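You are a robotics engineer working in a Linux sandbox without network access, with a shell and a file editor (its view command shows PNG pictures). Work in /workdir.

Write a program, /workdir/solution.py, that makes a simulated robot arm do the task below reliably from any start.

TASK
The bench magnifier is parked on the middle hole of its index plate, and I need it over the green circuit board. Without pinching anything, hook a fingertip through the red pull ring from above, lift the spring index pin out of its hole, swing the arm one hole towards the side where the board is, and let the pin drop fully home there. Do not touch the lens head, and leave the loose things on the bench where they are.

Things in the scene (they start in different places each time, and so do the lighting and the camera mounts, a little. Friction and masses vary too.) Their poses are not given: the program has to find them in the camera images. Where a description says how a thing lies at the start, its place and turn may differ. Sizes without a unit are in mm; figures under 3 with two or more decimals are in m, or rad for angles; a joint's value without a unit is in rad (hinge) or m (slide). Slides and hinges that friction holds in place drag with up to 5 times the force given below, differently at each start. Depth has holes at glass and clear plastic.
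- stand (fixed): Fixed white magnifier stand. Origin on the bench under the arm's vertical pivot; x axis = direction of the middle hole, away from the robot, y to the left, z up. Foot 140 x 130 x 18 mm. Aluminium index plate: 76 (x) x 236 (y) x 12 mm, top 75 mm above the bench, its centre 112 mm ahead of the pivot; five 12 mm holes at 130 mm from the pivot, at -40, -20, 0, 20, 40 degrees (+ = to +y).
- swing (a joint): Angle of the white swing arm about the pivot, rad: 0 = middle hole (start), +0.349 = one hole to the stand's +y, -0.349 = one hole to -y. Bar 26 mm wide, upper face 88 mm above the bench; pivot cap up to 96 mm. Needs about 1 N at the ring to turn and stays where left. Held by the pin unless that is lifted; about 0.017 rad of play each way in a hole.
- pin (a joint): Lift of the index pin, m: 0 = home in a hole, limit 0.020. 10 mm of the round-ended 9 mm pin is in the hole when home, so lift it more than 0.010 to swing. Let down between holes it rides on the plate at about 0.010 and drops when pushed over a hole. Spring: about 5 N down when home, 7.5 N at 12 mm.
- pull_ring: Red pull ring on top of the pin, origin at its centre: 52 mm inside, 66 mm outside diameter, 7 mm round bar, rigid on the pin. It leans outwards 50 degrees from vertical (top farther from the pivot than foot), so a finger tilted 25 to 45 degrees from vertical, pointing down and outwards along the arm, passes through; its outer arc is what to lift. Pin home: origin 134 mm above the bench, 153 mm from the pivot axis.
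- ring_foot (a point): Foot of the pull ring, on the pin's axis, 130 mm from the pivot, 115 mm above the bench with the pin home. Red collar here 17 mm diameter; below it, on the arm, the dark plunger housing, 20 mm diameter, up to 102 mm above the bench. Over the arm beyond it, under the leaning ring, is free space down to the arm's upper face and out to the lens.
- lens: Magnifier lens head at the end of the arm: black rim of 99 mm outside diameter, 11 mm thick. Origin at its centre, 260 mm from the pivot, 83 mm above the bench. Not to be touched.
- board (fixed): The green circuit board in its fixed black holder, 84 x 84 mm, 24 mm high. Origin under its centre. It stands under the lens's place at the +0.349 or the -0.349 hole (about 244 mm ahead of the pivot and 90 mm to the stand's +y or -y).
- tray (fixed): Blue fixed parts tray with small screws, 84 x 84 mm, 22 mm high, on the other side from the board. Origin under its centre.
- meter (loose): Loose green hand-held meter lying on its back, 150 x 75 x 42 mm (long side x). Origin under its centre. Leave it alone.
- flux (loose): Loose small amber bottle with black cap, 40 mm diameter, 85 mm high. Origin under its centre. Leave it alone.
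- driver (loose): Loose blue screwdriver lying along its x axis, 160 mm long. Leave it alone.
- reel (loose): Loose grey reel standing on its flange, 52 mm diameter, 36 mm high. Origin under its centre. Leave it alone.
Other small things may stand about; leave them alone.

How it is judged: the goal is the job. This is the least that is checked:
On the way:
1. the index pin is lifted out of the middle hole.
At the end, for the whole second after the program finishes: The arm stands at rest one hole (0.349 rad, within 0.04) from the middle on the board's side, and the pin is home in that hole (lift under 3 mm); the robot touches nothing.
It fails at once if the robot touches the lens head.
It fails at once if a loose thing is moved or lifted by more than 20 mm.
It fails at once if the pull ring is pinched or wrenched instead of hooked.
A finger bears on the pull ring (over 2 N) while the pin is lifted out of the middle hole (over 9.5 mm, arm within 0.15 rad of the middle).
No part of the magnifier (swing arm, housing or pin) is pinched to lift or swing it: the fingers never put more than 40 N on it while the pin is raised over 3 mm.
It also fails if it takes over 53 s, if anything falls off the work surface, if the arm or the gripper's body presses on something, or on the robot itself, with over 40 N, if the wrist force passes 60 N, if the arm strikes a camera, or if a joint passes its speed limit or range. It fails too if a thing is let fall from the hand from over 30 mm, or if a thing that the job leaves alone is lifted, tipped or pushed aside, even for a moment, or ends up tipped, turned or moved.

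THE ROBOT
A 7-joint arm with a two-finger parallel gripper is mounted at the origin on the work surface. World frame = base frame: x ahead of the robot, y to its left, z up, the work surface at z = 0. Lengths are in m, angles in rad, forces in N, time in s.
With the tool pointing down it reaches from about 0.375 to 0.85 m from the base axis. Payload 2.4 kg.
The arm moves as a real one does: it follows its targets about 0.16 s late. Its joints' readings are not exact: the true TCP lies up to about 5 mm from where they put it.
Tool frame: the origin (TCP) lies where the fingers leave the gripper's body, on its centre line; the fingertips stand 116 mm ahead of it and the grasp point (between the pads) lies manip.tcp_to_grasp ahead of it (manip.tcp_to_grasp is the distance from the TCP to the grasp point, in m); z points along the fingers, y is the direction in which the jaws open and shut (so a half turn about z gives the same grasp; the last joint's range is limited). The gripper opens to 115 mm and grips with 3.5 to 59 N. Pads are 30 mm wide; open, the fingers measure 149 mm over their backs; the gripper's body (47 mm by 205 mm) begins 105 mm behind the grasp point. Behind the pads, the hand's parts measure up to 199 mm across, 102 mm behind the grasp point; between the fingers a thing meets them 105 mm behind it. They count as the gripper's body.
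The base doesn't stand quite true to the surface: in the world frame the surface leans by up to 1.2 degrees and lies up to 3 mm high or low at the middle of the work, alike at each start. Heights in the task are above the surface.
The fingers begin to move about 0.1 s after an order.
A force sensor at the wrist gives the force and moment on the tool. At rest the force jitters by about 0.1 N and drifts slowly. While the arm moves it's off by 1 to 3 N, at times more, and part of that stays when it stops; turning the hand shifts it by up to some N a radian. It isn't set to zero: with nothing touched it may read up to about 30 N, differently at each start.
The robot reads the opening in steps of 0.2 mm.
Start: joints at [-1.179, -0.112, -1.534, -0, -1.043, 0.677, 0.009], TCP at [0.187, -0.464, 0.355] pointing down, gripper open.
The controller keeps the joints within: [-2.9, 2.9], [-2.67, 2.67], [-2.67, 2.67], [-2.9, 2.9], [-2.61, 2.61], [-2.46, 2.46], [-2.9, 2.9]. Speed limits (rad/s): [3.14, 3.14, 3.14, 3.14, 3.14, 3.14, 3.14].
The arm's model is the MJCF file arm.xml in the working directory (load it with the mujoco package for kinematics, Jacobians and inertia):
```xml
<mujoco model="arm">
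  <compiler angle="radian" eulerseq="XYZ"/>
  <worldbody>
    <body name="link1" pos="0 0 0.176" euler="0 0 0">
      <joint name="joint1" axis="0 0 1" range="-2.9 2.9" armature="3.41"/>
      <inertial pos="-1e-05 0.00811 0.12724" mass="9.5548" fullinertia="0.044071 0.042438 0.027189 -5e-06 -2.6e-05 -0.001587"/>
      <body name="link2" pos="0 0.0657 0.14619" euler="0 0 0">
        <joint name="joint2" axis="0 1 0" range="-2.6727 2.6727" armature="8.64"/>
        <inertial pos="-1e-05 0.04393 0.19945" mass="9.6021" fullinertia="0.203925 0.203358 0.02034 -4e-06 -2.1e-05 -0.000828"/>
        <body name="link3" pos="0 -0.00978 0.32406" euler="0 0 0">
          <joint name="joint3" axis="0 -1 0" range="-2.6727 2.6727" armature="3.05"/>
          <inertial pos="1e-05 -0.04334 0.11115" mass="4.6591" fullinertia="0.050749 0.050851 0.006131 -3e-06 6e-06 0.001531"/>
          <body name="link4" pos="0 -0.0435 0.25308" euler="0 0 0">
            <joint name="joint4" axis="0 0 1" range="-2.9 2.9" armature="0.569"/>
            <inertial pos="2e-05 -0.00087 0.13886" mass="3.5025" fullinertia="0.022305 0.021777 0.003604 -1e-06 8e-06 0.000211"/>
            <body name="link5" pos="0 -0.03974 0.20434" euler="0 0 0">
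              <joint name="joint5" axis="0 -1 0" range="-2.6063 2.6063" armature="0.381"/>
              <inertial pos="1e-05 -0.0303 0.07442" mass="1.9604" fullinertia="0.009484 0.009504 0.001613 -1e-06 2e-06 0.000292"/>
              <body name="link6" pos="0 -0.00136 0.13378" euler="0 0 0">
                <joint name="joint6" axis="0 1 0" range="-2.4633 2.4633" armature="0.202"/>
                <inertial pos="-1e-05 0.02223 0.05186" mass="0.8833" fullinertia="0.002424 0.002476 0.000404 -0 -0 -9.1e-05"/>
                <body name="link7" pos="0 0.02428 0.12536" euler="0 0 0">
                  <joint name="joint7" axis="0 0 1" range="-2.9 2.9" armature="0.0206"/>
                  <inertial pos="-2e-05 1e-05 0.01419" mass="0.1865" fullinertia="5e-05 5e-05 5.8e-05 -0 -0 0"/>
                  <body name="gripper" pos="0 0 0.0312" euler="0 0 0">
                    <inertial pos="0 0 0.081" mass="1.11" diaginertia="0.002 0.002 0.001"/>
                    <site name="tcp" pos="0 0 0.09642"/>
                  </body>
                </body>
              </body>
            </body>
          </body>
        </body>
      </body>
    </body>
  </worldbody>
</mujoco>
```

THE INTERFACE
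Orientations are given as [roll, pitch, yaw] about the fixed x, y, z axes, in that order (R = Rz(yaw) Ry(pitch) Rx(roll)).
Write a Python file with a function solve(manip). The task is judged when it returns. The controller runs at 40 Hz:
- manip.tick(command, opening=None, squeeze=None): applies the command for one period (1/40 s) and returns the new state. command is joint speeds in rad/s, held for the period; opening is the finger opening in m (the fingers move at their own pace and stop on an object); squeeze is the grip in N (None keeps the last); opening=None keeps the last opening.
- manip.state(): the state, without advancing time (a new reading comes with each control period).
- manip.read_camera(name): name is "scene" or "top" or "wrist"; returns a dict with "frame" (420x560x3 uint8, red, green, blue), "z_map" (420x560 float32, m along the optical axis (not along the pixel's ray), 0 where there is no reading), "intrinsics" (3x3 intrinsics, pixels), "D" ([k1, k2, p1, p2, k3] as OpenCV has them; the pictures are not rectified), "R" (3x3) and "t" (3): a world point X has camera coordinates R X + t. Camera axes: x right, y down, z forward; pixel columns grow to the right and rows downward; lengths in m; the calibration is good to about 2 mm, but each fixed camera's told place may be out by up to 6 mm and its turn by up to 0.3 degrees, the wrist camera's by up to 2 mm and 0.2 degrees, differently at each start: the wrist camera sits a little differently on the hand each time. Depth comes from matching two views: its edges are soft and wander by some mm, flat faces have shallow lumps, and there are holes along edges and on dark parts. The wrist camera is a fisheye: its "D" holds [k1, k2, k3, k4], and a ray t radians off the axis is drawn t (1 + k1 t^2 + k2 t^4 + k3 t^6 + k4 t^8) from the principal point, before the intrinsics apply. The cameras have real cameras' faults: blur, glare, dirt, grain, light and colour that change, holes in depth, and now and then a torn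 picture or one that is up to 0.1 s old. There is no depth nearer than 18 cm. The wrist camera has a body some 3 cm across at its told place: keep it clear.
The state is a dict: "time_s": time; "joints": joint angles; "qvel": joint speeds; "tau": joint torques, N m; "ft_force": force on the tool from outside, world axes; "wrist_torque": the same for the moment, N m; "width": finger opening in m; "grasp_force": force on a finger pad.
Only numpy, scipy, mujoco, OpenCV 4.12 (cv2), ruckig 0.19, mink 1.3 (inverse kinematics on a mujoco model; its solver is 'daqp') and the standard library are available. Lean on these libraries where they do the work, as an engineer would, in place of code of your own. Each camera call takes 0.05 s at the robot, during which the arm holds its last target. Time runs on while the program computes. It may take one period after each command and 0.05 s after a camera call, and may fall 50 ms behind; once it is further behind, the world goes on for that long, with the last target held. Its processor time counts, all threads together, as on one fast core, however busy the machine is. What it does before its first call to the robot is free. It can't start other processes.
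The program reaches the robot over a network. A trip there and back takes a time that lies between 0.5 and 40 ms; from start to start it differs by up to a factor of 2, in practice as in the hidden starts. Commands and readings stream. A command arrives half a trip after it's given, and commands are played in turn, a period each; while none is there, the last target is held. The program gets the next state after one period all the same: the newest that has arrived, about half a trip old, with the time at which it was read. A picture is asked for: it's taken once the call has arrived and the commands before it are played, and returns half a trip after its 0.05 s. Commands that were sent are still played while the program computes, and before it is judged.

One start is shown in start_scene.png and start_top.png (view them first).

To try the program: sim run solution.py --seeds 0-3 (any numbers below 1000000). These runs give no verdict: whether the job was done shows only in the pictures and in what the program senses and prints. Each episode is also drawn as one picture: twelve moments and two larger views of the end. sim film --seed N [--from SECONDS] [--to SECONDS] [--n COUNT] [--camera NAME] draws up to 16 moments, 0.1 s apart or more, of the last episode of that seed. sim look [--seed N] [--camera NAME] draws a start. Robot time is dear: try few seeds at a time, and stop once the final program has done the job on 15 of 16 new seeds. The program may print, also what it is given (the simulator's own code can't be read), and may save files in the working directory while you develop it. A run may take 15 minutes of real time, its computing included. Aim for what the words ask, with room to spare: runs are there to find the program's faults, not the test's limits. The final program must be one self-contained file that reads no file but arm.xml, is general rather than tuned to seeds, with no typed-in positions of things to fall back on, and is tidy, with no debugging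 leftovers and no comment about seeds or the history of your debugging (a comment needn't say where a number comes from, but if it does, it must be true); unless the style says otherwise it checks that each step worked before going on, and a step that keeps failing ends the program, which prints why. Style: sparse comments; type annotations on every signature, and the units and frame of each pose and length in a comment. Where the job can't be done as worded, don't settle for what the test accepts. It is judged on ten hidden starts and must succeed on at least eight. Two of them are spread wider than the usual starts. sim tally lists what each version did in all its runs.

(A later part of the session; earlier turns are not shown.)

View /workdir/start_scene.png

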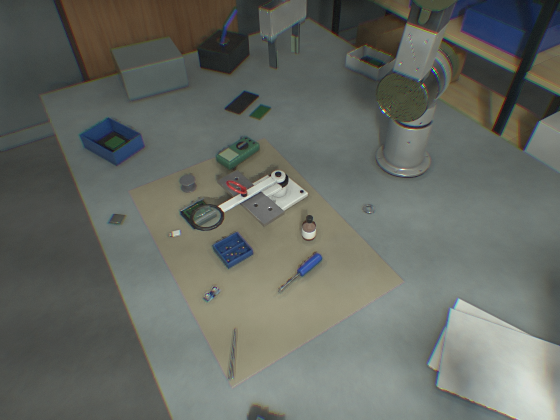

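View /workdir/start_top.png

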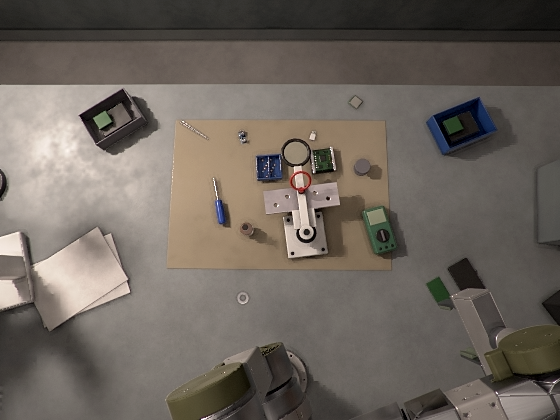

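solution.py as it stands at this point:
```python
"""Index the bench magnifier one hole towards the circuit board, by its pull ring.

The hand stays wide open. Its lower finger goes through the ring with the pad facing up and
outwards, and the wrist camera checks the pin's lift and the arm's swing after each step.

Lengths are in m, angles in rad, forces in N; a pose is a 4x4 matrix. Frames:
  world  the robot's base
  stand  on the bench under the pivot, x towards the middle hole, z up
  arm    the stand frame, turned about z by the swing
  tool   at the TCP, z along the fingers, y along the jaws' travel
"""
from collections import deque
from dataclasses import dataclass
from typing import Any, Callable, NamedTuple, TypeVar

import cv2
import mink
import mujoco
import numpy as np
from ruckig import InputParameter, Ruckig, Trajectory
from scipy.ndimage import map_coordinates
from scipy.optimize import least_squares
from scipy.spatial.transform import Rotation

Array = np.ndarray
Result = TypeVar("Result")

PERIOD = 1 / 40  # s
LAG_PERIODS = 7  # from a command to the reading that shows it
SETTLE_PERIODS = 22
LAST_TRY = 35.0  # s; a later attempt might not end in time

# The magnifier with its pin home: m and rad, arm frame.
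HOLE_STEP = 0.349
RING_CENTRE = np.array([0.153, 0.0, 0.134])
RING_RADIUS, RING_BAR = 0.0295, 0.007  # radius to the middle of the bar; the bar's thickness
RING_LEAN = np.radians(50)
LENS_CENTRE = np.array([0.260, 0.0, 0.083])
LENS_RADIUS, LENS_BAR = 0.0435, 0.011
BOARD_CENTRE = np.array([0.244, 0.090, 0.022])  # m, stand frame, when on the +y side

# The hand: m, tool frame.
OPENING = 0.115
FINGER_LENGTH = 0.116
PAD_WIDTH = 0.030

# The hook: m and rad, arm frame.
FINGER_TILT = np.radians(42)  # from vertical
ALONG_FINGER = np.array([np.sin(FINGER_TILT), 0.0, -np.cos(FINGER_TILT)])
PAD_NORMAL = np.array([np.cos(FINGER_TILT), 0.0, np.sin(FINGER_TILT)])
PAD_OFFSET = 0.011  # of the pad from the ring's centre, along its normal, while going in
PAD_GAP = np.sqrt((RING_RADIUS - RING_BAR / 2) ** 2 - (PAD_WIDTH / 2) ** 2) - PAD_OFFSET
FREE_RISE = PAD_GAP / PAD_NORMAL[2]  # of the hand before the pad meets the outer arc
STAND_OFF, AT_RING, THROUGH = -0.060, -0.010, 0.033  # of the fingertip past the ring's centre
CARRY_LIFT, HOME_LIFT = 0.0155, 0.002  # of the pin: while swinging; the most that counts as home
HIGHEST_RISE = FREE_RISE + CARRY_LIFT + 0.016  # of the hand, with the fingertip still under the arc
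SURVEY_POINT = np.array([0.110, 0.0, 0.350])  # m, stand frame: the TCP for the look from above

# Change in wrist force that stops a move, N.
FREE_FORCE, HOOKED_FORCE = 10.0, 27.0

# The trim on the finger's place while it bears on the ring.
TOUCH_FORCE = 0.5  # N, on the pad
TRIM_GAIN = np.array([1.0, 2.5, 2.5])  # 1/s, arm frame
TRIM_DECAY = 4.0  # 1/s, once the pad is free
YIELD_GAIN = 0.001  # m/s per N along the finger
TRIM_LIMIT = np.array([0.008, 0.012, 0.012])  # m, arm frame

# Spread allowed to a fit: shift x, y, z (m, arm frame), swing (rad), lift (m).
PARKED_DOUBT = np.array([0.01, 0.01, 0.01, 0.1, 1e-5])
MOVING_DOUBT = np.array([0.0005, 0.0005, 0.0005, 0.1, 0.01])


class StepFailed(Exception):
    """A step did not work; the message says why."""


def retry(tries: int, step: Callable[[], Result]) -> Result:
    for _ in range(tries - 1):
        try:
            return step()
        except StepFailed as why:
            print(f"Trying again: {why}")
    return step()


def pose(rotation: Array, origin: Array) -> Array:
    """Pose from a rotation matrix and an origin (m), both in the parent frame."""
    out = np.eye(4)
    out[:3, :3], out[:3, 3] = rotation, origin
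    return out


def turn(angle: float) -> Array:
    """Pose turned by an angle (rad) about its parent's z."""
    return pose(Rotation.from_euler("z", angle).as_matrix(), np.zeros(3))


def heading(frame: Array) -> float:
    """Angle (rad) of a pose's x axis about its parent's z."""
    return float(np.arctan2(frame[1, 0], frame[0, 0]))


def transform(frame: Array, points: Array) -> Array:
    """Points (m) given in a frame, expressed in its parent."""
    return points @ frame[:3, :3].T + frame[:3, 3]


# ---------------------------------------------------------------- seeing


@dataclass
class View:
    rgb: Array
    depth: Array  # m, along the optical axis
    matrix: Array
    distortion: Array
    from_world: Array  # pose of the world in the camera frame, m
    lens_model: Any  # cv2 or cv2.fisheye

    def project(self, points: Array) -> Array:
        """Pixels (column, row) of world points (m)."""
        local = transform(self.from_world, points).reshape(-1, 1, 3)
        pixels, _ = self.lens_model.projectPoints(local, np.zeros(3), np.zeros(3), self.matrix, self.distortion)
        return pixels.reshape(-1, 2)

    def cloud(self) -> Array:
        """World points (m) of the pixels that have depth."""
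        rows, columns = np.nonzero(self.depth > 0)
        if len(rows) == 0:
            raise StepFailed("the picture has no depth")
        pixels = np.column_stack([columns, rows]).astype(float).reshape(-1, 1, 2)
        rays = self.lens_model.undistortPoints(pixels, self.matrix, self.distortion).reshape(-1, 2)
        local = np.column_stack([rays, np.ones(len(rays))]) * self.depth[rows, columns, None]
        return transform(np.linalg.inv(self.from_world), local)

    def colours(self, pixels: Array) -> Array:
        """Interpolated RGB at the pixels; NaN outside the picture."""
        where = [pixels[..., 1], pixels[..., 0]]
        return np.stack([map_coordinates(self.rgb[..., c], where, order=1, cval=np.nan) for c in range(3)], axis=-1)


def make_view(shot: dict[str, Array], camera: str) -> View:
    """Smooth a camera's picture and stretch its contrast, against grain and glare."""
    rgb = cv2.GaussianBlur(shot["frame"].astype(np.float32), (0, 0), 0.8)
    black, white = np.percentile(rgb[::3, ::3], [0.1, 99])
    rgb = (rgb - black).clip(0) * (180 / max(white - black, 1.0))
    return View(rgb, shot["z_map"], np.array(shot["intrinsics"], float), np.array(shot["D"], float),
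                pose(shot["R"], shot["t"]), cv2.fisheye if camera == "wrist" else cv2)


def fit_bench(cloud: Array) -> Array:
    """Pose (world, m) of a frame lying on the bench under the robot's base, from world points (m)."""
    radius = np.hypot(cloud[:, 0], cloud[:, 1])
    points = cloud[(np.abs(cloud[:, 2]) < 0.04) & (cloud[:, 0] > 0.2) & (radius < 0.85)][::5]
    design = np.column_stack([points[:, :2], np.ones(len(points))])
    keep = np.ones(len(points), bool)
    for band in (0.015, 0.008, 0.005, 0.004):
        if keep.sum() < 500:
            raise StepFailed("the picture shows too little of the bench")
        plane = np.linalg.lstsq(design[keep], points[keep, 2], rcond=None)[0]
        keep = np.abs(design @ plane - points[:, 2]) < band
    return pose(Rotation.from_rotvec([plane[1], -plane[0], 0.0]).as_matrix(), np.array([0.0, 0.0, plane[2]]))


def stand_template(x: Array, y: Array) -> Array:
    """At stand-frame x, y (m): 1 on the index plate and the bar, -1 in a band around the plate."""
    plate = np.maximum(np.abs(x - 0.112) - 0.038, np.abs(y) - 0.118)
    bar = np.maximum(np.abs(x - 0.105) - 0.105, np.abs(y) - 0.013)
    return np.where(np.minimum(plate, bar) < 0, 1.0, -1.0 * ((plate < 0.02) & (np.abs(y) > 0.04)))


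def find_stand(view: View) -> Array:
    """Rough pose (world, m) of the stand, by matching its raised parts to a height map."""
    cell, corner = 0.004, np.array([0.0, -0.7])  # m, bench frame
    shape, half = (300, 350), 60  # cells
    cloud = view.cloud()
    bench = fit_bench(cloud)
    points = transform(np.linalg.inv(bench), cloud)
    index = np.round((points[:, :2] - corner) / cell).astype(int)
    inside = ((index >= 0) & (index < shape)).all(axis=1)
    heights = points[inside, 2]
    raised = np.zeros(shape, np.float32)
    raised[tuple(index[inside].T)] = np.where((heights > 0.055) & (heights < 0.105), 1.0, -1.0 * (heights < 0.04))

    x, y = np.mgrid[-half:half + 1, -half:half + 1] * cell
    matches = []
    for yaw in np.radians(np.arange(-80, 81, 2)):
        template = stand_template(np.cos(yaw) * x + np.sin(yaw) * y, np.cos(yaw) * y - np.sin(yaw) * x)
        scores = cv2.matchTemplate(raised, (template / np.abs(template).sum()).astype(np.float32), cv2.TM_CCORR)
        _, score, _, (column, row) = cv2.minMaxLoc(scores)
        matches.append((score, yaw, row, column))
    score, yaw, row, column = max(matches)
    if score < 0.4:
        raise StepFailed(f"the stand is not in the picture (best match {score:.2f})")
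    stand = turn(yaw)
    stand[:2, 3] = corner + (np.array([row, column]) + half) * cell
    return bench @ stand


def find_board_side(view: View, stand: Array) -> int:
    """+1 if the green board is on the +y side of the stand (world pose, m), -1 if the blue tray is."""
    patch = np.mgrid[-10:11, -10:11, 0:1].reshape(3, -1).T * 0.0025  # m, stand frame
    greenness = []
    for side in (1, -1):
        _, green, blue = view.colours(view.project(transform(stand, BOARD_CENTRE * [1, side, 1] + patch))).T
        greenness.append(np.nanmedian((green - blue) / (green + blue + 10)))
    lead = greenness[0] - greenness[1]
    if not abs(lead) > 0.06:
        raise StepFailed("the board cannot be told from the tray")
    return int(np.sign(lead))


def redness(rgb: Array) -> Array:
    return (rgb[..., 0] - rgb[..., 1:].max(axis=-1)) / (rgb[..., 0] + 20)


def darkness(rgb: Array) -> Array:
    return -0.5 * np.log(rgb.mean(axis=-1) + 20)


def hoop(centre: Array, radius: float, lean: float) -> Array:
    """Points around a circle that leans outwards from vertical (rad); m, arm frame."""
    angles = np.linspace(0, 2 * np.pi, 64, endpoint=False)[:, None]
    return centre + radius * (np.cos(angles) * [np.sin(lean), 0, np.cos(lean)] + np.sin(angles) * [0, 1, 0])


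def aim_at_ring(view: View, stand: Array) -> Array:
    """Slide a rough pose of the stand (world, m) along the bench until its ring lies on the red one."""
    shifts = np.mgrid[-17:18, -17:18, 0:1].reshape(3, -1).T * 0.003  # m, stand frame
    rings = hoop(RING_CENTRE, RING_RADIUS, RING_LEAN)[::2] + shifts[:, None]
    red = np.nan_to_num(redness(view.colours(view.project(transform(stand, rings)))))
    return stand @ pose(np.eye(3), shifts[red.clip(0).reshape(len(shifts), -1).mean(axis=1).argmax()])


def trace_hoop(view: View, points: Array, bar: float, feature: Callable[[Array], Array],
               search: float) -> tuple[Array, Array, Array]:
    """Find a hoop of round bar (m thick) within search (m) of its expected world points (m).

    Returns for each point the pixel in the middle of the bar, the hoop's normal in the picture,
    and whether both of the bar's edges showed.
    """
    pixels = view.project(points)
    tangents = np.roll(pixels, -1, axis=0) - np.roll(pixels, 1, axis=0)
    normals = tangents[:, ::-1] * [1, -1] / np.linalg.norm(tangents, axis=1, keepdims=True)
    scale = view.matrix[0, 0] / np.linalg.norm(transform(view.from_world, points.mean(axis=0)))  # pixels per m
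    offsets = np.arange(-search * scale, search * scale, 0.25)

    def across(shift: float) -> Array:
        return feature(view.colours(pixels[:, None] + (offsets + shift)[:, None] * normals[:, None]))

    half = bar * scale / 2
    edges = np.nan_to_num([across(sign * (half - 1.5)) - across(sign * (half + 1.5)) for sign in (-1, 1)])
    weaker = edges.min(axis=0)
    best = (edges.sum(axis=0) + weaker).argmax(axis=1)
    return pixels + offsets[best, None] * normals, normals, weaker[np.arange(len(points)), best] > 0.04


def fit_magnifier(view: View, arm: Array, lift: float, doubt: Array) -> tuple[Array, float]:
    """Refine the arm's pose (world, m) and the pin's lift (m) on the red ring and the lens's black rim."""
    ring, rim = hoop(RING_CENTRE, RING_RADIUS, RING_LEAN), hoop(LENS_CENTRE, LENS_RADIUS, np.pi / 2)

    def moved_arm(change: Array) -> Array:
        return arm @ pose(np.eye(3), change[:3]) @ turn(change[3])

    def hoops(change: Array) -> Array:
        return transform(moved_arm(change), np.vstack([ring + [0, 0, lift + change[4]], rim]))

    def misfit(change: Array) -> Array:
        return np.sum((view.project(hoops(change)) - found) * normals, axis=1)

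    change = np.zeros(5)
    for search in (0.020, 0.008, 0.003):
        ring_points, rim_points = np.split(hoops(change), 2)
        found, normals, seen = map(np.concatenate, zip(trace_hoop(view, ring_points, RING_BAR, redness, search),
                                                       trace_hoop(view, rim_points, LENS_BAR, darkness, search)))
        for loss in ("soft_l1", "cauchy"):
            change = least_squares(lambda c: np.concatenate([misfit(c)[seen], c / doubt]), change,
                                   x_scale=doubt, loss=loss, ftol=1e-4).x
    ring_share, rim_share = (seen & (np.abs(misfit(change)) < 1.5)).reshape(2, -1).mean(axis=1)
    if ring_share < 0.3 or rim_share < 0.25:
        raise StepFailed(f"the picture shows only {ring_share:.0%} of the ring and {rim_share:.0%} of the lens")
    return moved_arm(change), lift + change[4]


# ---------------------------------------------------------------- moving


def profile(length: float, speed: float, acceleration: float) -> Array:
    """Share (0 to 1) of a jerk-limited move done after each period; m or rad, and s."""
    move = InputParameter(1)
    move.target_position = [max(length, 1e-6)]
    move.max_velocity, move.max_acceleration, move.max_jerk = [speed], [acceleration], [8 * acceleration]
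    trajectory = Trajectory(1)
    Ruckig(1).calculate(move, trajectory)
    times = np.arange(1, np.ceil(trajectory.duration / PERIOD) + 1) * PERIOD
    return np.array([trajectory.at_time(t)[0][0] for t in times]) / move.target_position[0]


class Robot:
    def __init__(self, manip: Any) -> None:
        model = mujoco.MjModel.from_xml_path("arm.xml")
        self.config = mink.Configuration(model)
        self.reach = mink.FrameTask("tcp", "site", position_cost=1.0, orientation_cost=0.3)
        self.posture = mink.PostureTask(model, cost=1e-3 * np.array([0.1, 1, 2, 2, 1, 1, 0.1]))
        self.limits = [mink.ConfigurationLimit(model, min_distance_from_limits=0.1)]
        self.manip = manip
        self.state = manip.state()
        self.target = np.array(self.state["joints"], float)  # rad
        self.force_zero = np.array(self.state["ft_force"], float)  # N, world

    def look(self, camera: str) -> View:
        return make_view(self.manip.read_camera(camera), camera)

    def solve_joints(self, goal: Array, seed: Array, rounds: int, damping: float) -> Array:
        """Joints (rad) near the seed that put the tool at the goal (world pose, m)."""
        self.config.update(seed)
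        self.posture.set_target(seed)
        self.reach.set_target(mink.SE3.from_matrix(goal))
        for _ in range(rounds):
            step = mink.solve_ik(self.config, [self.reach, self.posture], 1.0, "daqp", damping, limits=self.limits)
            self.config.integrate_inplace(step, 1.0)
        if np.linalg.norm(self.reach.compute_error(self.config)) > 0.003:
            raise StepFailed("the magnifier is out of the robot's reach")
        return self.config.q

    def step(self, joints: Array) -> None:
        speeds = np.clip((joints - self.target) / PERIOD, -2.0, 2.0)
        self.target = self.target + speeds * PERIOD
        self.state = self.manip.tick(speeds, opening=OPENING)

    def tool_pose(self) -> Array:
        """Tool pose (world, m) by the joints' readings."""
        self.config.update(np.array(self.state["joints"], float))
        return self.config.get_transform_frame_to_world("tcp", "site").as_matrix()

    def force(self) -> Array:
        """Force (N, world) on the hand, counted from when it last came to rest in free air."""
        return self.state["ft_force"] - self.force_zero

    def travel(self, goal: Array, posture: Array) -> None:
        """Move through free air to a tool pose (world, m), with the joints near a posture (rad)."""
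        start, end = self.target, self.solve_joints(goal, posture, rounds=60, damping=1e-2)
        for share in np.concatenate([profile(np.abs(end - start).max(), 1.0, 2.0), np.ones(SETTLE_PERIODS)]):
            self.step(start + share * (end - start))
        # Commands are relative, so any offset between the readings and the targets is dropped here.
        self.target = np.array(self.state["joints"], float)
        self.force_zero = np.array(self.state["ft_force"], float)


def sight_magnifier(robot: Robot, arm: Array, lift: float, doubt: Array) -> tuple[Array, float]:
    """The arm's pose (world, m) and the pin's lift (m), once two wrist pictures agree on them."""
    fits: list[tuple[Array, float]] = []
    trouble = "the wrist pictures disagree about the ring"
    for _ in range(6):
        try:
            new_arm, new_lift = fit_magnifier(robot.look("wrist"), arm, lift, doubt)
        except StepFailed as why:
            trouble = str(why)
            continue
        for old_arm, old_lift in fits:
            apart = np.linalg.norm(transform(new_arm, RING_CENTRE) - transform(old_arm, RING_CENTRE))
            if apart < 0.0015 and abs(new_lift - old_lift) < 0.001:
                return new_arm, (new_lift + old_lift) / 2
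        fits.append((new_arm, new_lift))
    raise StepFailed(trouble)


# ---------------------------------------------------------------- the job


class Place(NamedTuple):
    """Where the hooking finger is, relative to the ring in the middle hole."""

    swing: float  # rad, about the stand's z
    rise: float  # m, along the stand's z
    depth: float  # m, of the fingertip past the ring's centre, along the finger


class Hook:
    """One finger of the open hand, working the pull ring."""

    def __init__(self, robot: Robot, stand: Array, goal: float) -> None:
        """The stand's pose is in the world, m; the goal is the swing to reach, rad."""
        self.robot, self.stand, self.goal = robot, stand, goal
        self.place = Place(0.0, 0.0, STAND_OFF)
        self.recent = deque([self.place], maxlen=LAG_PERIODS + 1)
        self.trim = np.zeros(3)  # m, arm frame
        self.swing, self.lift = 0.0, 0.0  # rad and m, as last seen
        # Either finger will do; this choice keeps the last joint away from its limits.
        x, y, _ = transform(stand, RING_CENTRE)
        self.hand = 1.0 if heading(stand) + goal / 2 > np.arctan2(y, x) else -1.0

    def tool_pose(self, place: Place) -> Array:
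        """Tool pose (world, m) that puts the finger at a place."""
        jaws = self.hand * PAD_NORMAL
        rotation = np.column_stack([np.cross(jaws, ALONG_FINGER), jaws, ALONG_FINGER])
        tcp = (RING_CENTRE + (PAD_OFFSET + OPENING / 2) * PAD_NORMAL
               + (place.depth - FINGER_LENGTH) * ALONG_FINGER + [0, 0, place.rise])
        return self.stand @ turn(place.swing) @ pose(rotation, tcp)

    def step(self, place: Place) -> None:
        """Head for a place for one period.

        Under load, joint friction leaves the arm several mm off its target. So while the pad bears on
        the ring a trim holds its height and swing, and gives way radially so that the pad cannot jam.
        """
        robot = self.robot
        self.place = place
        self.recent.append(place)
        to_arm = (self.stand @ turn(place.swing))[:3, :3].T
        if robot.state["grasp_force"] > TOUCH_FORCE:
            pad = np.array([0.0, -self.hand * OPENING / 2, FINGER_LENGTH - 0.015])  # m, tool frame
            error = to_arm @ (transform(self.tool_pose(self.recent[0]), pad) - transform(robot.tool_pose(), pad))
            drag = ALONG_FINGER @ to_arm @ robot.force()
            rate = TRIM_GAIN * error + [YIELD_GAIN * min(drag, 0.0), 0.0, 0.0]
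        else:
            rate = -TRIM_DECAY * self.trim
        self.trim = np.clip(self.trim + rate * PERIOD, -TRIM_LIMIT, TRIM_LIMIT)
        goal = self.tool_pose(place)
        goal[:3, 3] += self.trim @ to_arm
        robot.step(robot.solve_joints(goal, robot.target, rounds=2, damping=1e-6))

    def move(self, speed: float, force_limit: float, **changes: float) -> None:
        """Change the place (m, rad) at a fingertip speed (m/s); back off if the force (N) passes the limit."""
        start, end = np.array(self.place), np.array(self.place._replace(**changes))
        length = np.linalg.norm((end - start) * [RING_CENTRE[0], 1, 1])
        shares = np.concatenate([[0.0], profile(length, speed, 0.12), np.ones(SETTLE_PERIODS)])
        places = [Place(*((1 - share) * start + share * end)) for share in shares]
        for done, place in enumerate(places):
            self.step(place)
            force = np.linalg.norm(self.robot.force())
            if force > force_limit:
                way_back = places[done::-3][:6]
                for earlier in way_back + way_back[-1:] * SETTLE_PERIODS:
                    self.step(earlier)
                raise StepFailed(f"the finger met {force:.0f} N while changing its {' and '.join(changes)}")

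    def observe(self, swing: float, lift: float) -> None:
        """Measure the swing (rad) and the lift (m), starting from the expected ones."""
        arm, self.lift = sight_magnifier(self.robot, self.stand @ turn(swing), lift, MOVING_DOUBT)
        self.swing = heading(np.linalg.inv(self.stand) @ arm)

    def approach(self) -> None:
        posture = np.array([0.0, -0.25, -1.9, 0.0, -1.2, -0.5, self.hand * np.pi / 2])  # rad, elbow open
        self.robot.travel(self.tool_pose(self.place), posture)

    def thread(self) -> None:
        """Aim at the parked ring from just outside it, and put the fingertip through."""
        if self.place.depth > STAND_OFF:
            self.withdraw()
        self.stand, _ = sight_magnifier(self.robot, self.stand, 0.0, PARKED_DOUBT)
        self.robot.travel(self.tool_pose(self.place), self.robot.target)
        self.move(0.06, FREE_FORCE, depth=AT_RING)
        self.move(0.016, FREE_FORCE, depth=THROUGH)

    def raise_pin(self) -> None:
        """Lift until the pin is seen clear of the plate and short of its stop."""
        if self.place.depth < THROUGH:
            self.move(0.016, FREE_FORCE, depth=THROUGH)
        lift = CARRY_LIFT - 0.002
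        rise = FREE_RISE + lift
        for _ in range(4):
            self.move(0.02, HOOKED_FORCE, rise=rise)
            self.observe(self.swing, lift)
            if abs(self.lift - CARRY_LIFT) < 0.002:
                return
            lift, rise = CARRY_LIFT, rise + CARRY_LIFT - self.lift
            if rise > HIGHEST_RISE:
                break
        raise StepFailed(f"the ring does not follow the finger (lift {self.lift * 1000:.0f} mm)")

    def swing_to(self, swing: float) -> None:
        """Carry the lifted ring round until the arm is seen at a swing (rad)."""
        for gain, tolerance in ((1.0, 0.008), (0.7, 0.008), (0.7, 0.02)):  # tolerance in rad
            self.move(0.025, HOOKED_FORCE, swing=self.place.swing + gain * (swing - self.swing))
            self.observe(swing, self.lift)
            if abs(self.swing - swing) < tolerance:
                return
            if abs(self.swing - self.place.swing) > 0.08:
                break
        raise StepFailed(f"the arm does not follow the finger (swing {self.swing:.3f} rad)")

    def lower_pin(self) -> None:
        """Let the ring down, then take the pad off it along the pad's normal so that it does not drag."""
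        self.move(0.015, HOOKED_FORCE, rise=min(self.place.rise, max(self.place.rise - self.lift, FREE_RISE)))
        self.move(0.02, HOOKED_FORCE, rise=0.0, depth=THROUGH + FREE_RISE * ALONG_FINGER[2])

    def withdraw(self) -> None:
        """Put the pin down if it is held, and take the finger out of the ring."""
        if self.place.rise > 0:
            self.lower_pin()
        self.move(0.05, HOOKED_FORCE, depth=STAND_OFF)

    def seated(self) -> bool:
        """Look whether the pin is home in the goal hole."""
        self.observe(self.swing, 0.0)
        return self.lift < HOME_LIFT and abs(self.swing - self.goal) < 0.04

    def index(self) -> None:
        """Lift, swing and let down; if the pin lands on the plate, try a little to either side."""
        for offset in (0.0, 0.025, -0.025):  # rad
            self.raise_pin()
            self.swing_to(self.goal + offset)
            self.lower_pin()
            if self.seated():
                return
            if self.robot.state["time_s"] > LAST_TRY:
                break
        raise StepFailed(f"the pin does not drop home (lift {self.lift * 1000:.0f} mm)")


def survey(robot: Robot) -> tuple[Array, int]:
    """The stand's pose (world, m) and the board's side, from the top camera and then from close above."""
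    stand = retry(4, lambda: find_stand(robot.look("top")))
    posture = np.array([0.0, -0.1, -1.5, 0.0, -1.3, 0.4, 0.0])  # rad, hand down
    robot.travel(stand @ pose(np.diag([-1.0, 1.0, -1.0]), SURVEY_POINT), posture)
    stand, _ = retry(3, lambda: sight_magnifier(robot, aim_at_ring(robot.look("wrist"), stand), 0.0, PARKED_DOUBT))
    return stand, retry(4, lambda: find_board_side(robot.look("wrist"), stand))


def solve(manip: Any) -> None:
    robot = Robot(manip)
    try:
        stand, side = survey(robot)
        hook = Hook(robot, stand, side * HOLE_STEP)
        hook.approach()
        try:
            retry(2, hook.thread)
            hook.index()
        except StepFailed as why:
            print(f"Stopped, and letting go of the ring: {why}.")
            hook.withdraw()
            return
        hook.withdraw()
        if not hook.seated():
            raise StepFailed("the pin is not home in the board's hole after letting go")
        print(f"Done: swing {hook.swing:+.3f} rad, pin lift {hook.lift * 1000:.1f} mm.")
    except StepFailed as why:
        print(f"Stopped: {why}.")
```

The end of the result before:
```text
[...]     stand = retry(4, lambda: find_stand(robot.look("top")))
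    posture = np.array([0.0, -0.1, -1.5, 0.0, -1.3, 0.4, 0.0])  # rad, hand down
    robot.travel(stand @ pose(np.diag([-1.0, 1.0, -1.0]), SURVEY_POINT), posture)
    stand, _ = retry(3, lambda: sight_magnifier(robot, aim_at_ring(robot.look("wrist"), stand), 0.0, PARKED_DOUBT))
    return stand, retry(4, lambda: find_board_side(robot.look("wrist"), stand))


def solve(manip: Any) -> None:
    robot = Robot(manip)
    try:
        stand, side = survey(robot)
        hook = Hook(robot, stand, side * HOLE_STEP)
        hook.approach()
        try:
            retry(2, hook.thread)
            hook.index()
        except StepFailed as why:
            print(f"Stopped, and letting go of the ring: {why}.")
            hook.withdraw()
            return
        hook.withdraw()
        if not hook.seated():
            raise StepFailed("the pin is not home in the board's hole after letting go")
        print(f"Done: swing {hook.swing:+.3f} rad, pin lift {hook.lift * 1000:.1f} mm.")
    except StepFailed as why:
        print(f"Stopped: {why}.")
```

```bash
cd /workdir; sed -i "s/joint friction leaves the arm several mm off/joint friction leaves the hand several mm off/; s/\"\"\"The arm's pose (world, m) and the pin's lift (m), once/\"\"\"The swing arm's pose (world, m) and the pin's lift (m), once/; s/Refine the arm's pose (world, m)/Refine the swing arm's pose (world, m)/" solution.py; awk 'length>120' solution.py; sim run solution.py --seeds 100-107
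```

```text
seed 100: ran (26.39 s, 0.11 s of it while the program computed)
  peaks (forces smoothed over 0.04 s; joint_speed as a share of its limit): {'wrist_N': 12.7, 'joint_speed': 0.32}
  printed:
    Done: swing +0.346 rad, pin lift -1.0 mm.
seed 101: ran (27.37 s, 0.12 s of it while the program computed)
  peaks (forces smoothed over 0.04 s; joint_speed as a share of its limit): {'wrist_N': 18.64, 'joint_speed': 0.32}
  printed:
    Done: swing -0.347 rad, pin lift -0.5 mm.
seed 102: ran (27.0 s, 0.12 s of it while the program computed)
  peaks (forces smoothed over 0.04 s; joint_speed as a share of its limit): {'wrist_N': 15.45, 'joint_speed': 0.32}
  printed:
    Done: swing -0.340 rad, pin lift -1.0 mm.
seed 103: ran (27.62 s, 0.12 s of it while the program computed)
  peaks (forces smoothed over 0.04 s; joint_speed as a share of its limit): {'wrist_N': 18.18, 'joint_speed': 0.32}
  printed:
    Done: swing +0.348 rad, pin lift -0.2 mm.
seed 104: ran (28.97 s, 0.1 s of it while the program computed)
  peaks (forces smoothed over 0.04 s; joint_speed as a share of its limit): {'wrist_N': 16.52, 'joint_speed': 0.32}
  printed:
    Done: swing +0.345 rad, pin lift -0.6 mm.
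seed 105: ran (25.77 s, 0.12 s of it while the program computed)
  peaks (forces smoothed over 0.04 s; joint_speed as a share of its limit): {'wrist_N': 15.86, 'joint_speed': 0.32}
  printed:
    Done: swing -0.344 rad, pin lift -0.2 mm.
seed 106: ran (26.61 s, 0.14 s of it while the program computed)
  peaks (forces smoothed over 0.04 s; joint_speed as a share of its limit): {'wrist_N': 17.73, 'joint_speed': 0.32}
  printed:
    Done: swing +0.341 rad, pin lift -1.8 mm.
seed 107: ran (26.16 s, 0.12 s of it while the program computed)
  peaks (forces smoothed over 0.04 s; joint_speed as a share of its limit): {'wrist_N': 17.44, 'joint_speed': 0.32}
  printed:
    Done: swing -0.343 rad, pin lift -0.2 mm.
seed 100 drawn, picture: /workdir/pics/film_24_100.png
seed 101 drawn, picture: /workdir/pics/film_24_101.png
seed 102 drawn, picture: /workdir/pics/film_24_102.png
seed 103 drawn, picture: /workdir/pics/film_24_103.png
seed 104 drawn, picture: /workdir/pics/film_24_104.png
seed 105 drawn, picture: /workdir/pics/film_24_105.png
seed 106 drawn, picture: /workdir/pics/film_24_106.png
seed 107 drawn, picture: /workdir/pics/film_24_107.png
8 run
```

```bash
cd /workdir; sim run solution.py --seeds 108-115 | grep -v drawn; python - <<'E'
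import cv2,glob,numpy as np
for name,r in (('a',range(100,108)),('b',range(108,116))):
    ims=[]
    for s in r:
        im=cv2.imread(glob.glob(f'pics/film_*_{s}.png')[0])[675:]
        t=np.hstack([im[20:330,:600],cv2.resize(im[70:330,760:1060],(358,310))]);cv2.putText(t,str(s),(5,300),0,.8,(0,255,255),2);ims.append(t)
    cv2.imwrite(f'pics/{name}.png',np.vstack([np.hstack(ims[i:i+2]) for i in range(0,8,2)]))
E
sim film --seed 103 --from 10 --to 26 --n 12 --camera wrist; sim tally
```

View /workdir/pics/a.png

View /workdir/pics/b.png

```text
seed 108: ran (27.24 s, 0.15 s of it while the program computed)
  peaks (forces smoothed over 0.04 s; joint_speed as a share of its limit): {'wrist_N': 18.37, 'joint_speed': 0.32}
  printed:
    Done: swing -0.338 rad, pin lift -1.4 mm.
seed 109: ran (29.46 s, 0.12 s of it while the program computed)
  peaks (forces smoothed over 0.04 s; joint_speed as a share of its limit): {'wrist_N': 15.29, 'joint_speed': 0.32}
  printed:
    Done: swing +0.345 rad, pin lift -0.5 mm.
seed 110: ran (27.27 s, 0.15 s of it while the program computed)
  peaks (forces smoothed over 0.04 s; joint_speed as a share of its limit): {'wrist_N': 18.98, 'joint_speed': 0.32}
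  printed:
    Done: swing +0.338 rad, pin lift -1.5 mm.
seed 111: ran (27.42 s, 0.16 s of it while the program computed)
  peaks (forces smoothed over 0.04 s; joint_speed as a share of its limit): {'wrist_N': 18.51, 'joint_speed': 0.32}
  printed:
    Done: swing +0.346 rad, pin lift -0.7 mm.
seed 112: ran (25.18 s, 0.11 s of it while the program computed)
  peaks (forces smoothed over 0.04 s; joint_speed as a share of its limit): {'wrist_N': 12.61, 'joint_speed': 0.32}
  printed:
    Done: swing +0.350 rad, pin lift 0.5 mm.
seed 113: ran (27.67 s, 0.11 s of it while the program computed)
  peaks (forces smoothed over 0.04 s; joint_speed as a share of its limit): {'wrist_N': 15.3, 'joint_speed': 0.32}
  printed:
    Done: swing -0.354 rad, pin lift 0.5 mm.
seed 114: ran (26.69 s, 0.11 s of it while the program computed)
  peaks (forces smoothed over 0.04 s; joint_speed as a share of its limit): {'wrist_N': 15.11, 'joint_speed': 0.32}
  printed:
    Done: swing +0.345 rad, pin lift -1.0 mm.
seed 115: ran (25.99 s, 0.11 s of it while the program computed)
  peaks (forces smoothed over 0.04 s; joint_speed as a share of its limit): {'wrist_N': 15.37, 'joint_speed': 0.32}
  printed:
    Done: swing -0.350 rad, pin lift 0.4 mm.
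8 run
picture: /workdir/pics/part_0_103.png
version 1, dev/probe.py: 1 runs, on seeds 0; peak wrist force 0 N, highest fall 0 mm, largest shift of a thing to be left alone 0 mm
version 2, dev/t.py: 3 runs, on seeds 1-3; peak wrist force 1 N, highest fall 0 mm, largest shift of a thing to be left alone 0 mm
version 3, dev/t.py: 1 runs, on seeds 4; peak wrist force 18 N, highest fall 0 mm, largest shift of a thing to be left alone 0 mm
version 4, dev/t.py: 2 runs, on seeds 4-5; peak wrist force 16 N, highest fall 0 mm, largest shift of a thing to be left alone 0 mm
version 5, dev/t.py: 6 runs, on seeds 6-11; peak wrist force 19 N, highest fall 0 mm, largest shift of a thing to be left alone 0 mm
version 6, dev/t.py: 1 runs, on seeds 0; peak wrist force 15 N, highest fall 0 mm, largest shift of a thing to be left alone 0 mm
version 7, dev/t.py: 1 runs, on seeds 12; peak wrist force 16 N, highest fall 0 mm, largest shift of a thing to be left alone 0 mm
version 8, dev/t.py: 1 runs, on seeds 13; peak wrist force 38 N, highest fall 0 mm, largest shift of a thing to be left alone 0 mm
version 9, solution.py as it stands: 16 runs, on seeds 100-115; peak wrist force 19 N, highest fall 0 mm, largest shift of a thing to be left alone 0 mm
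```

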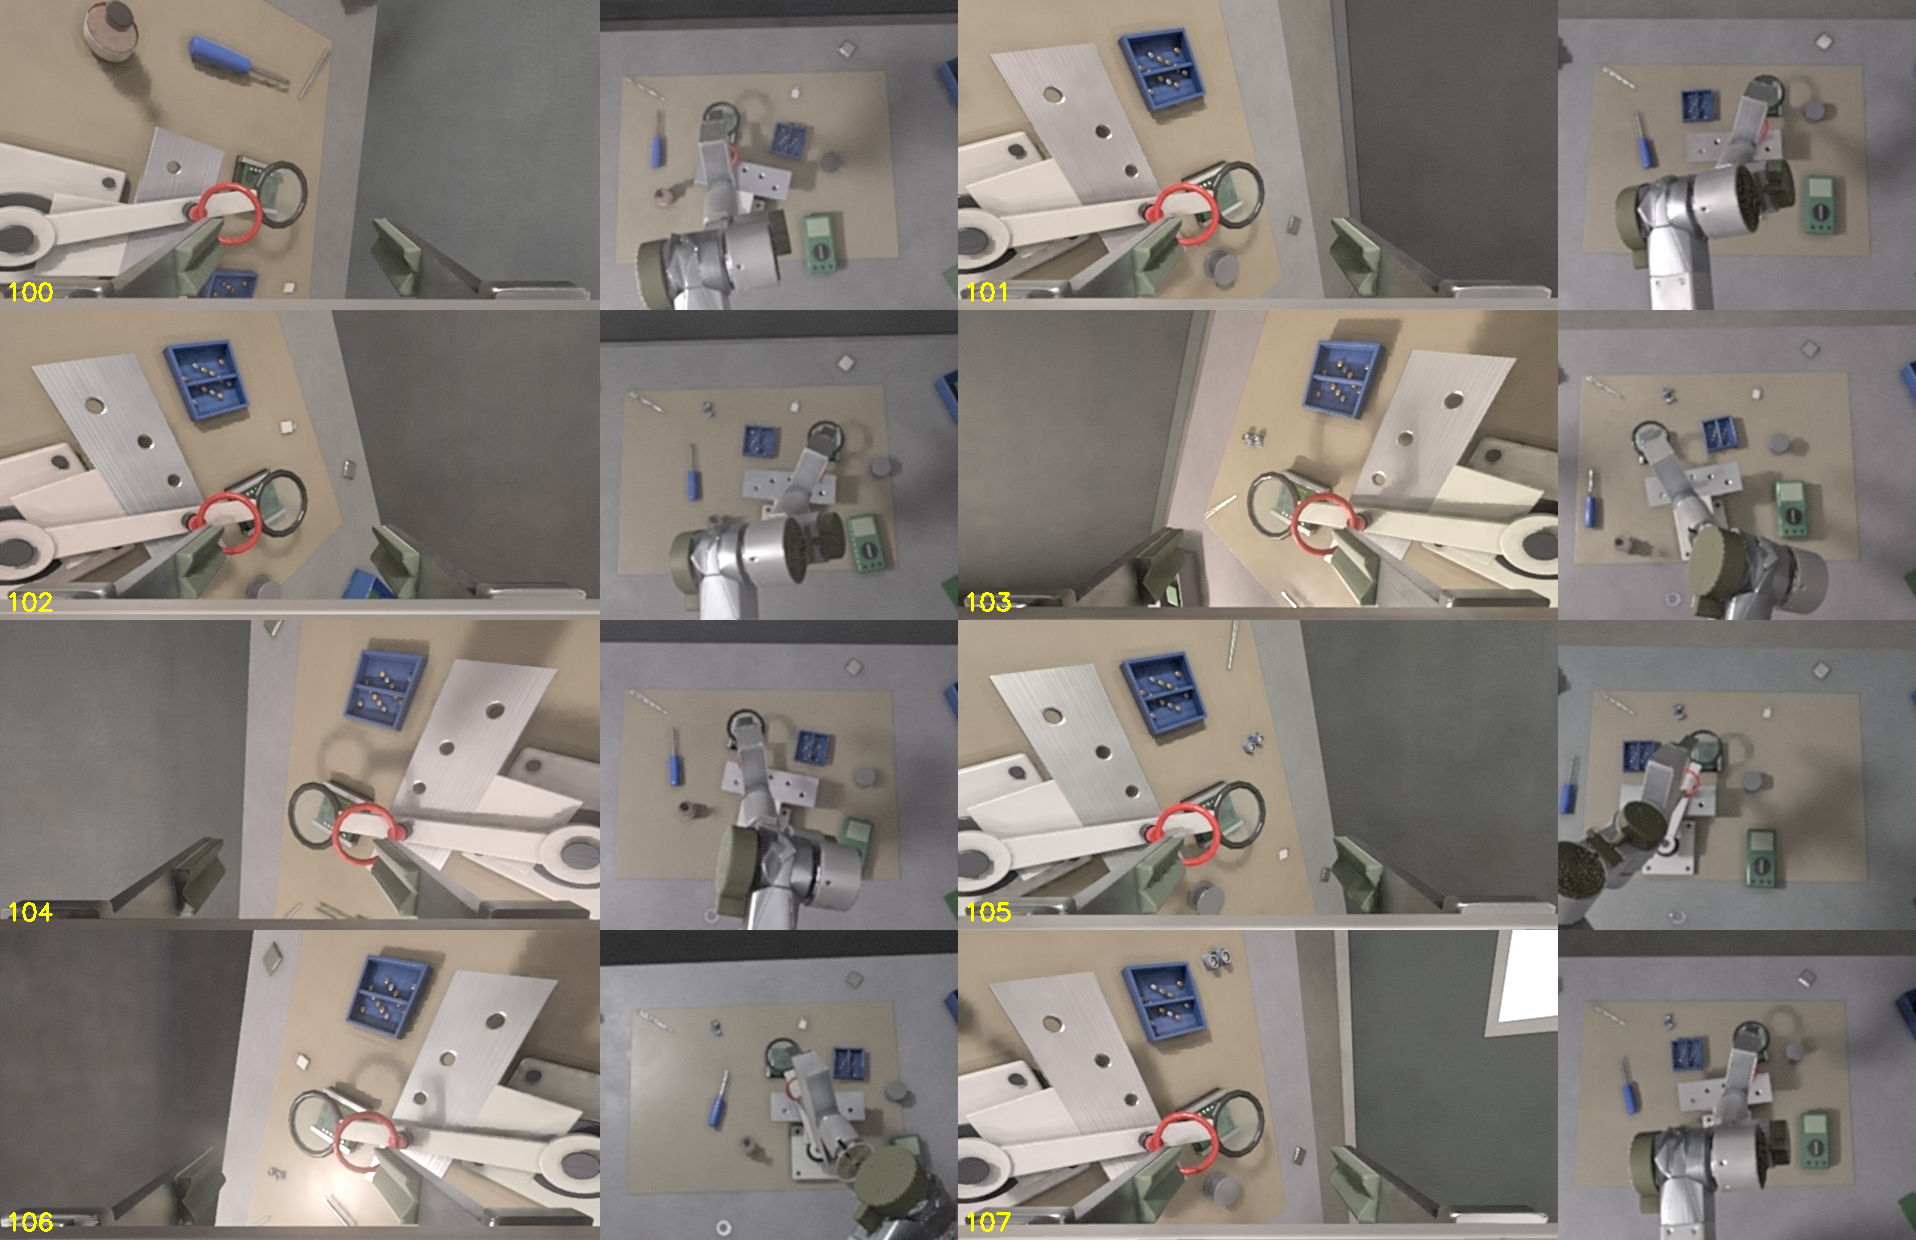

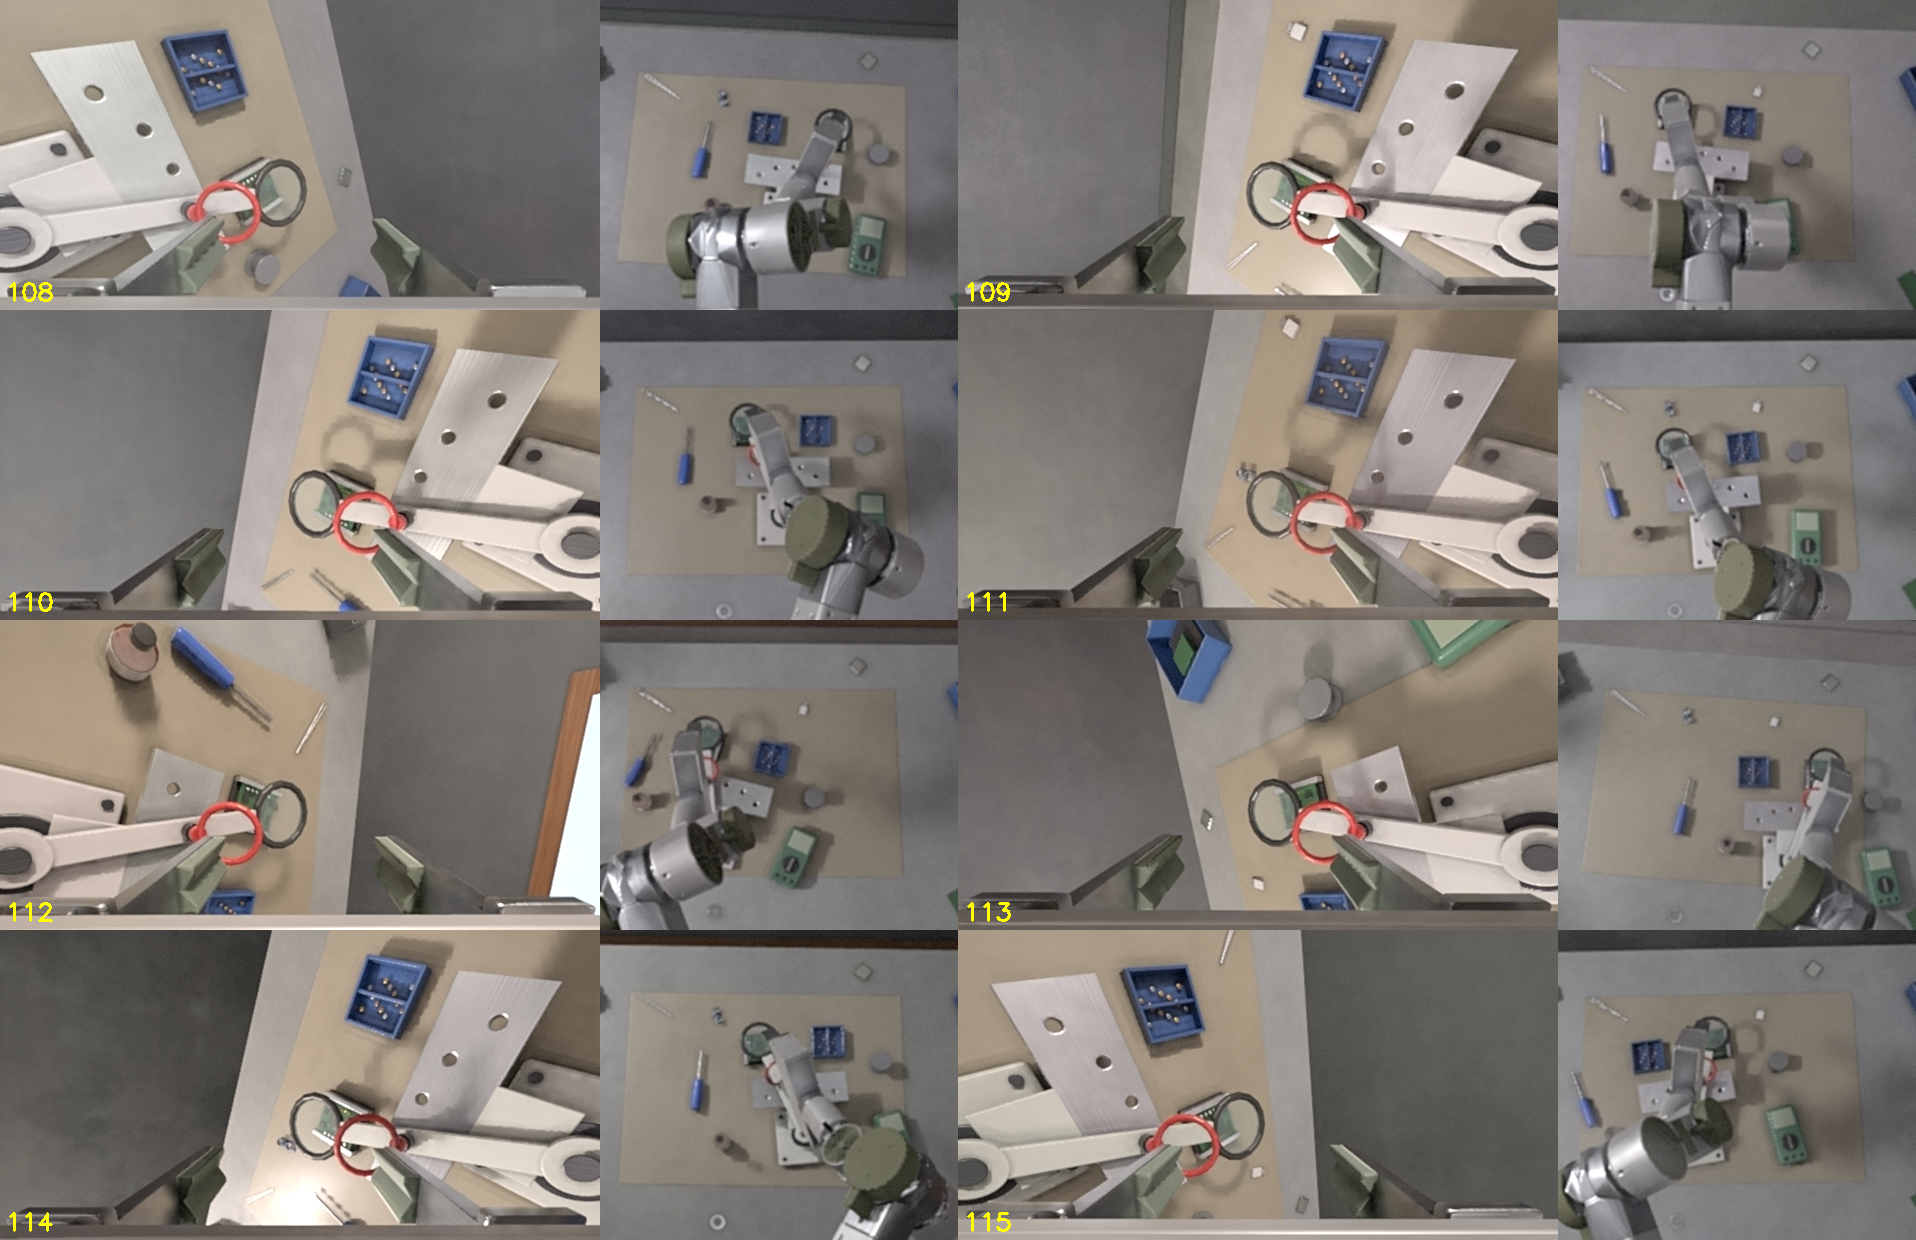

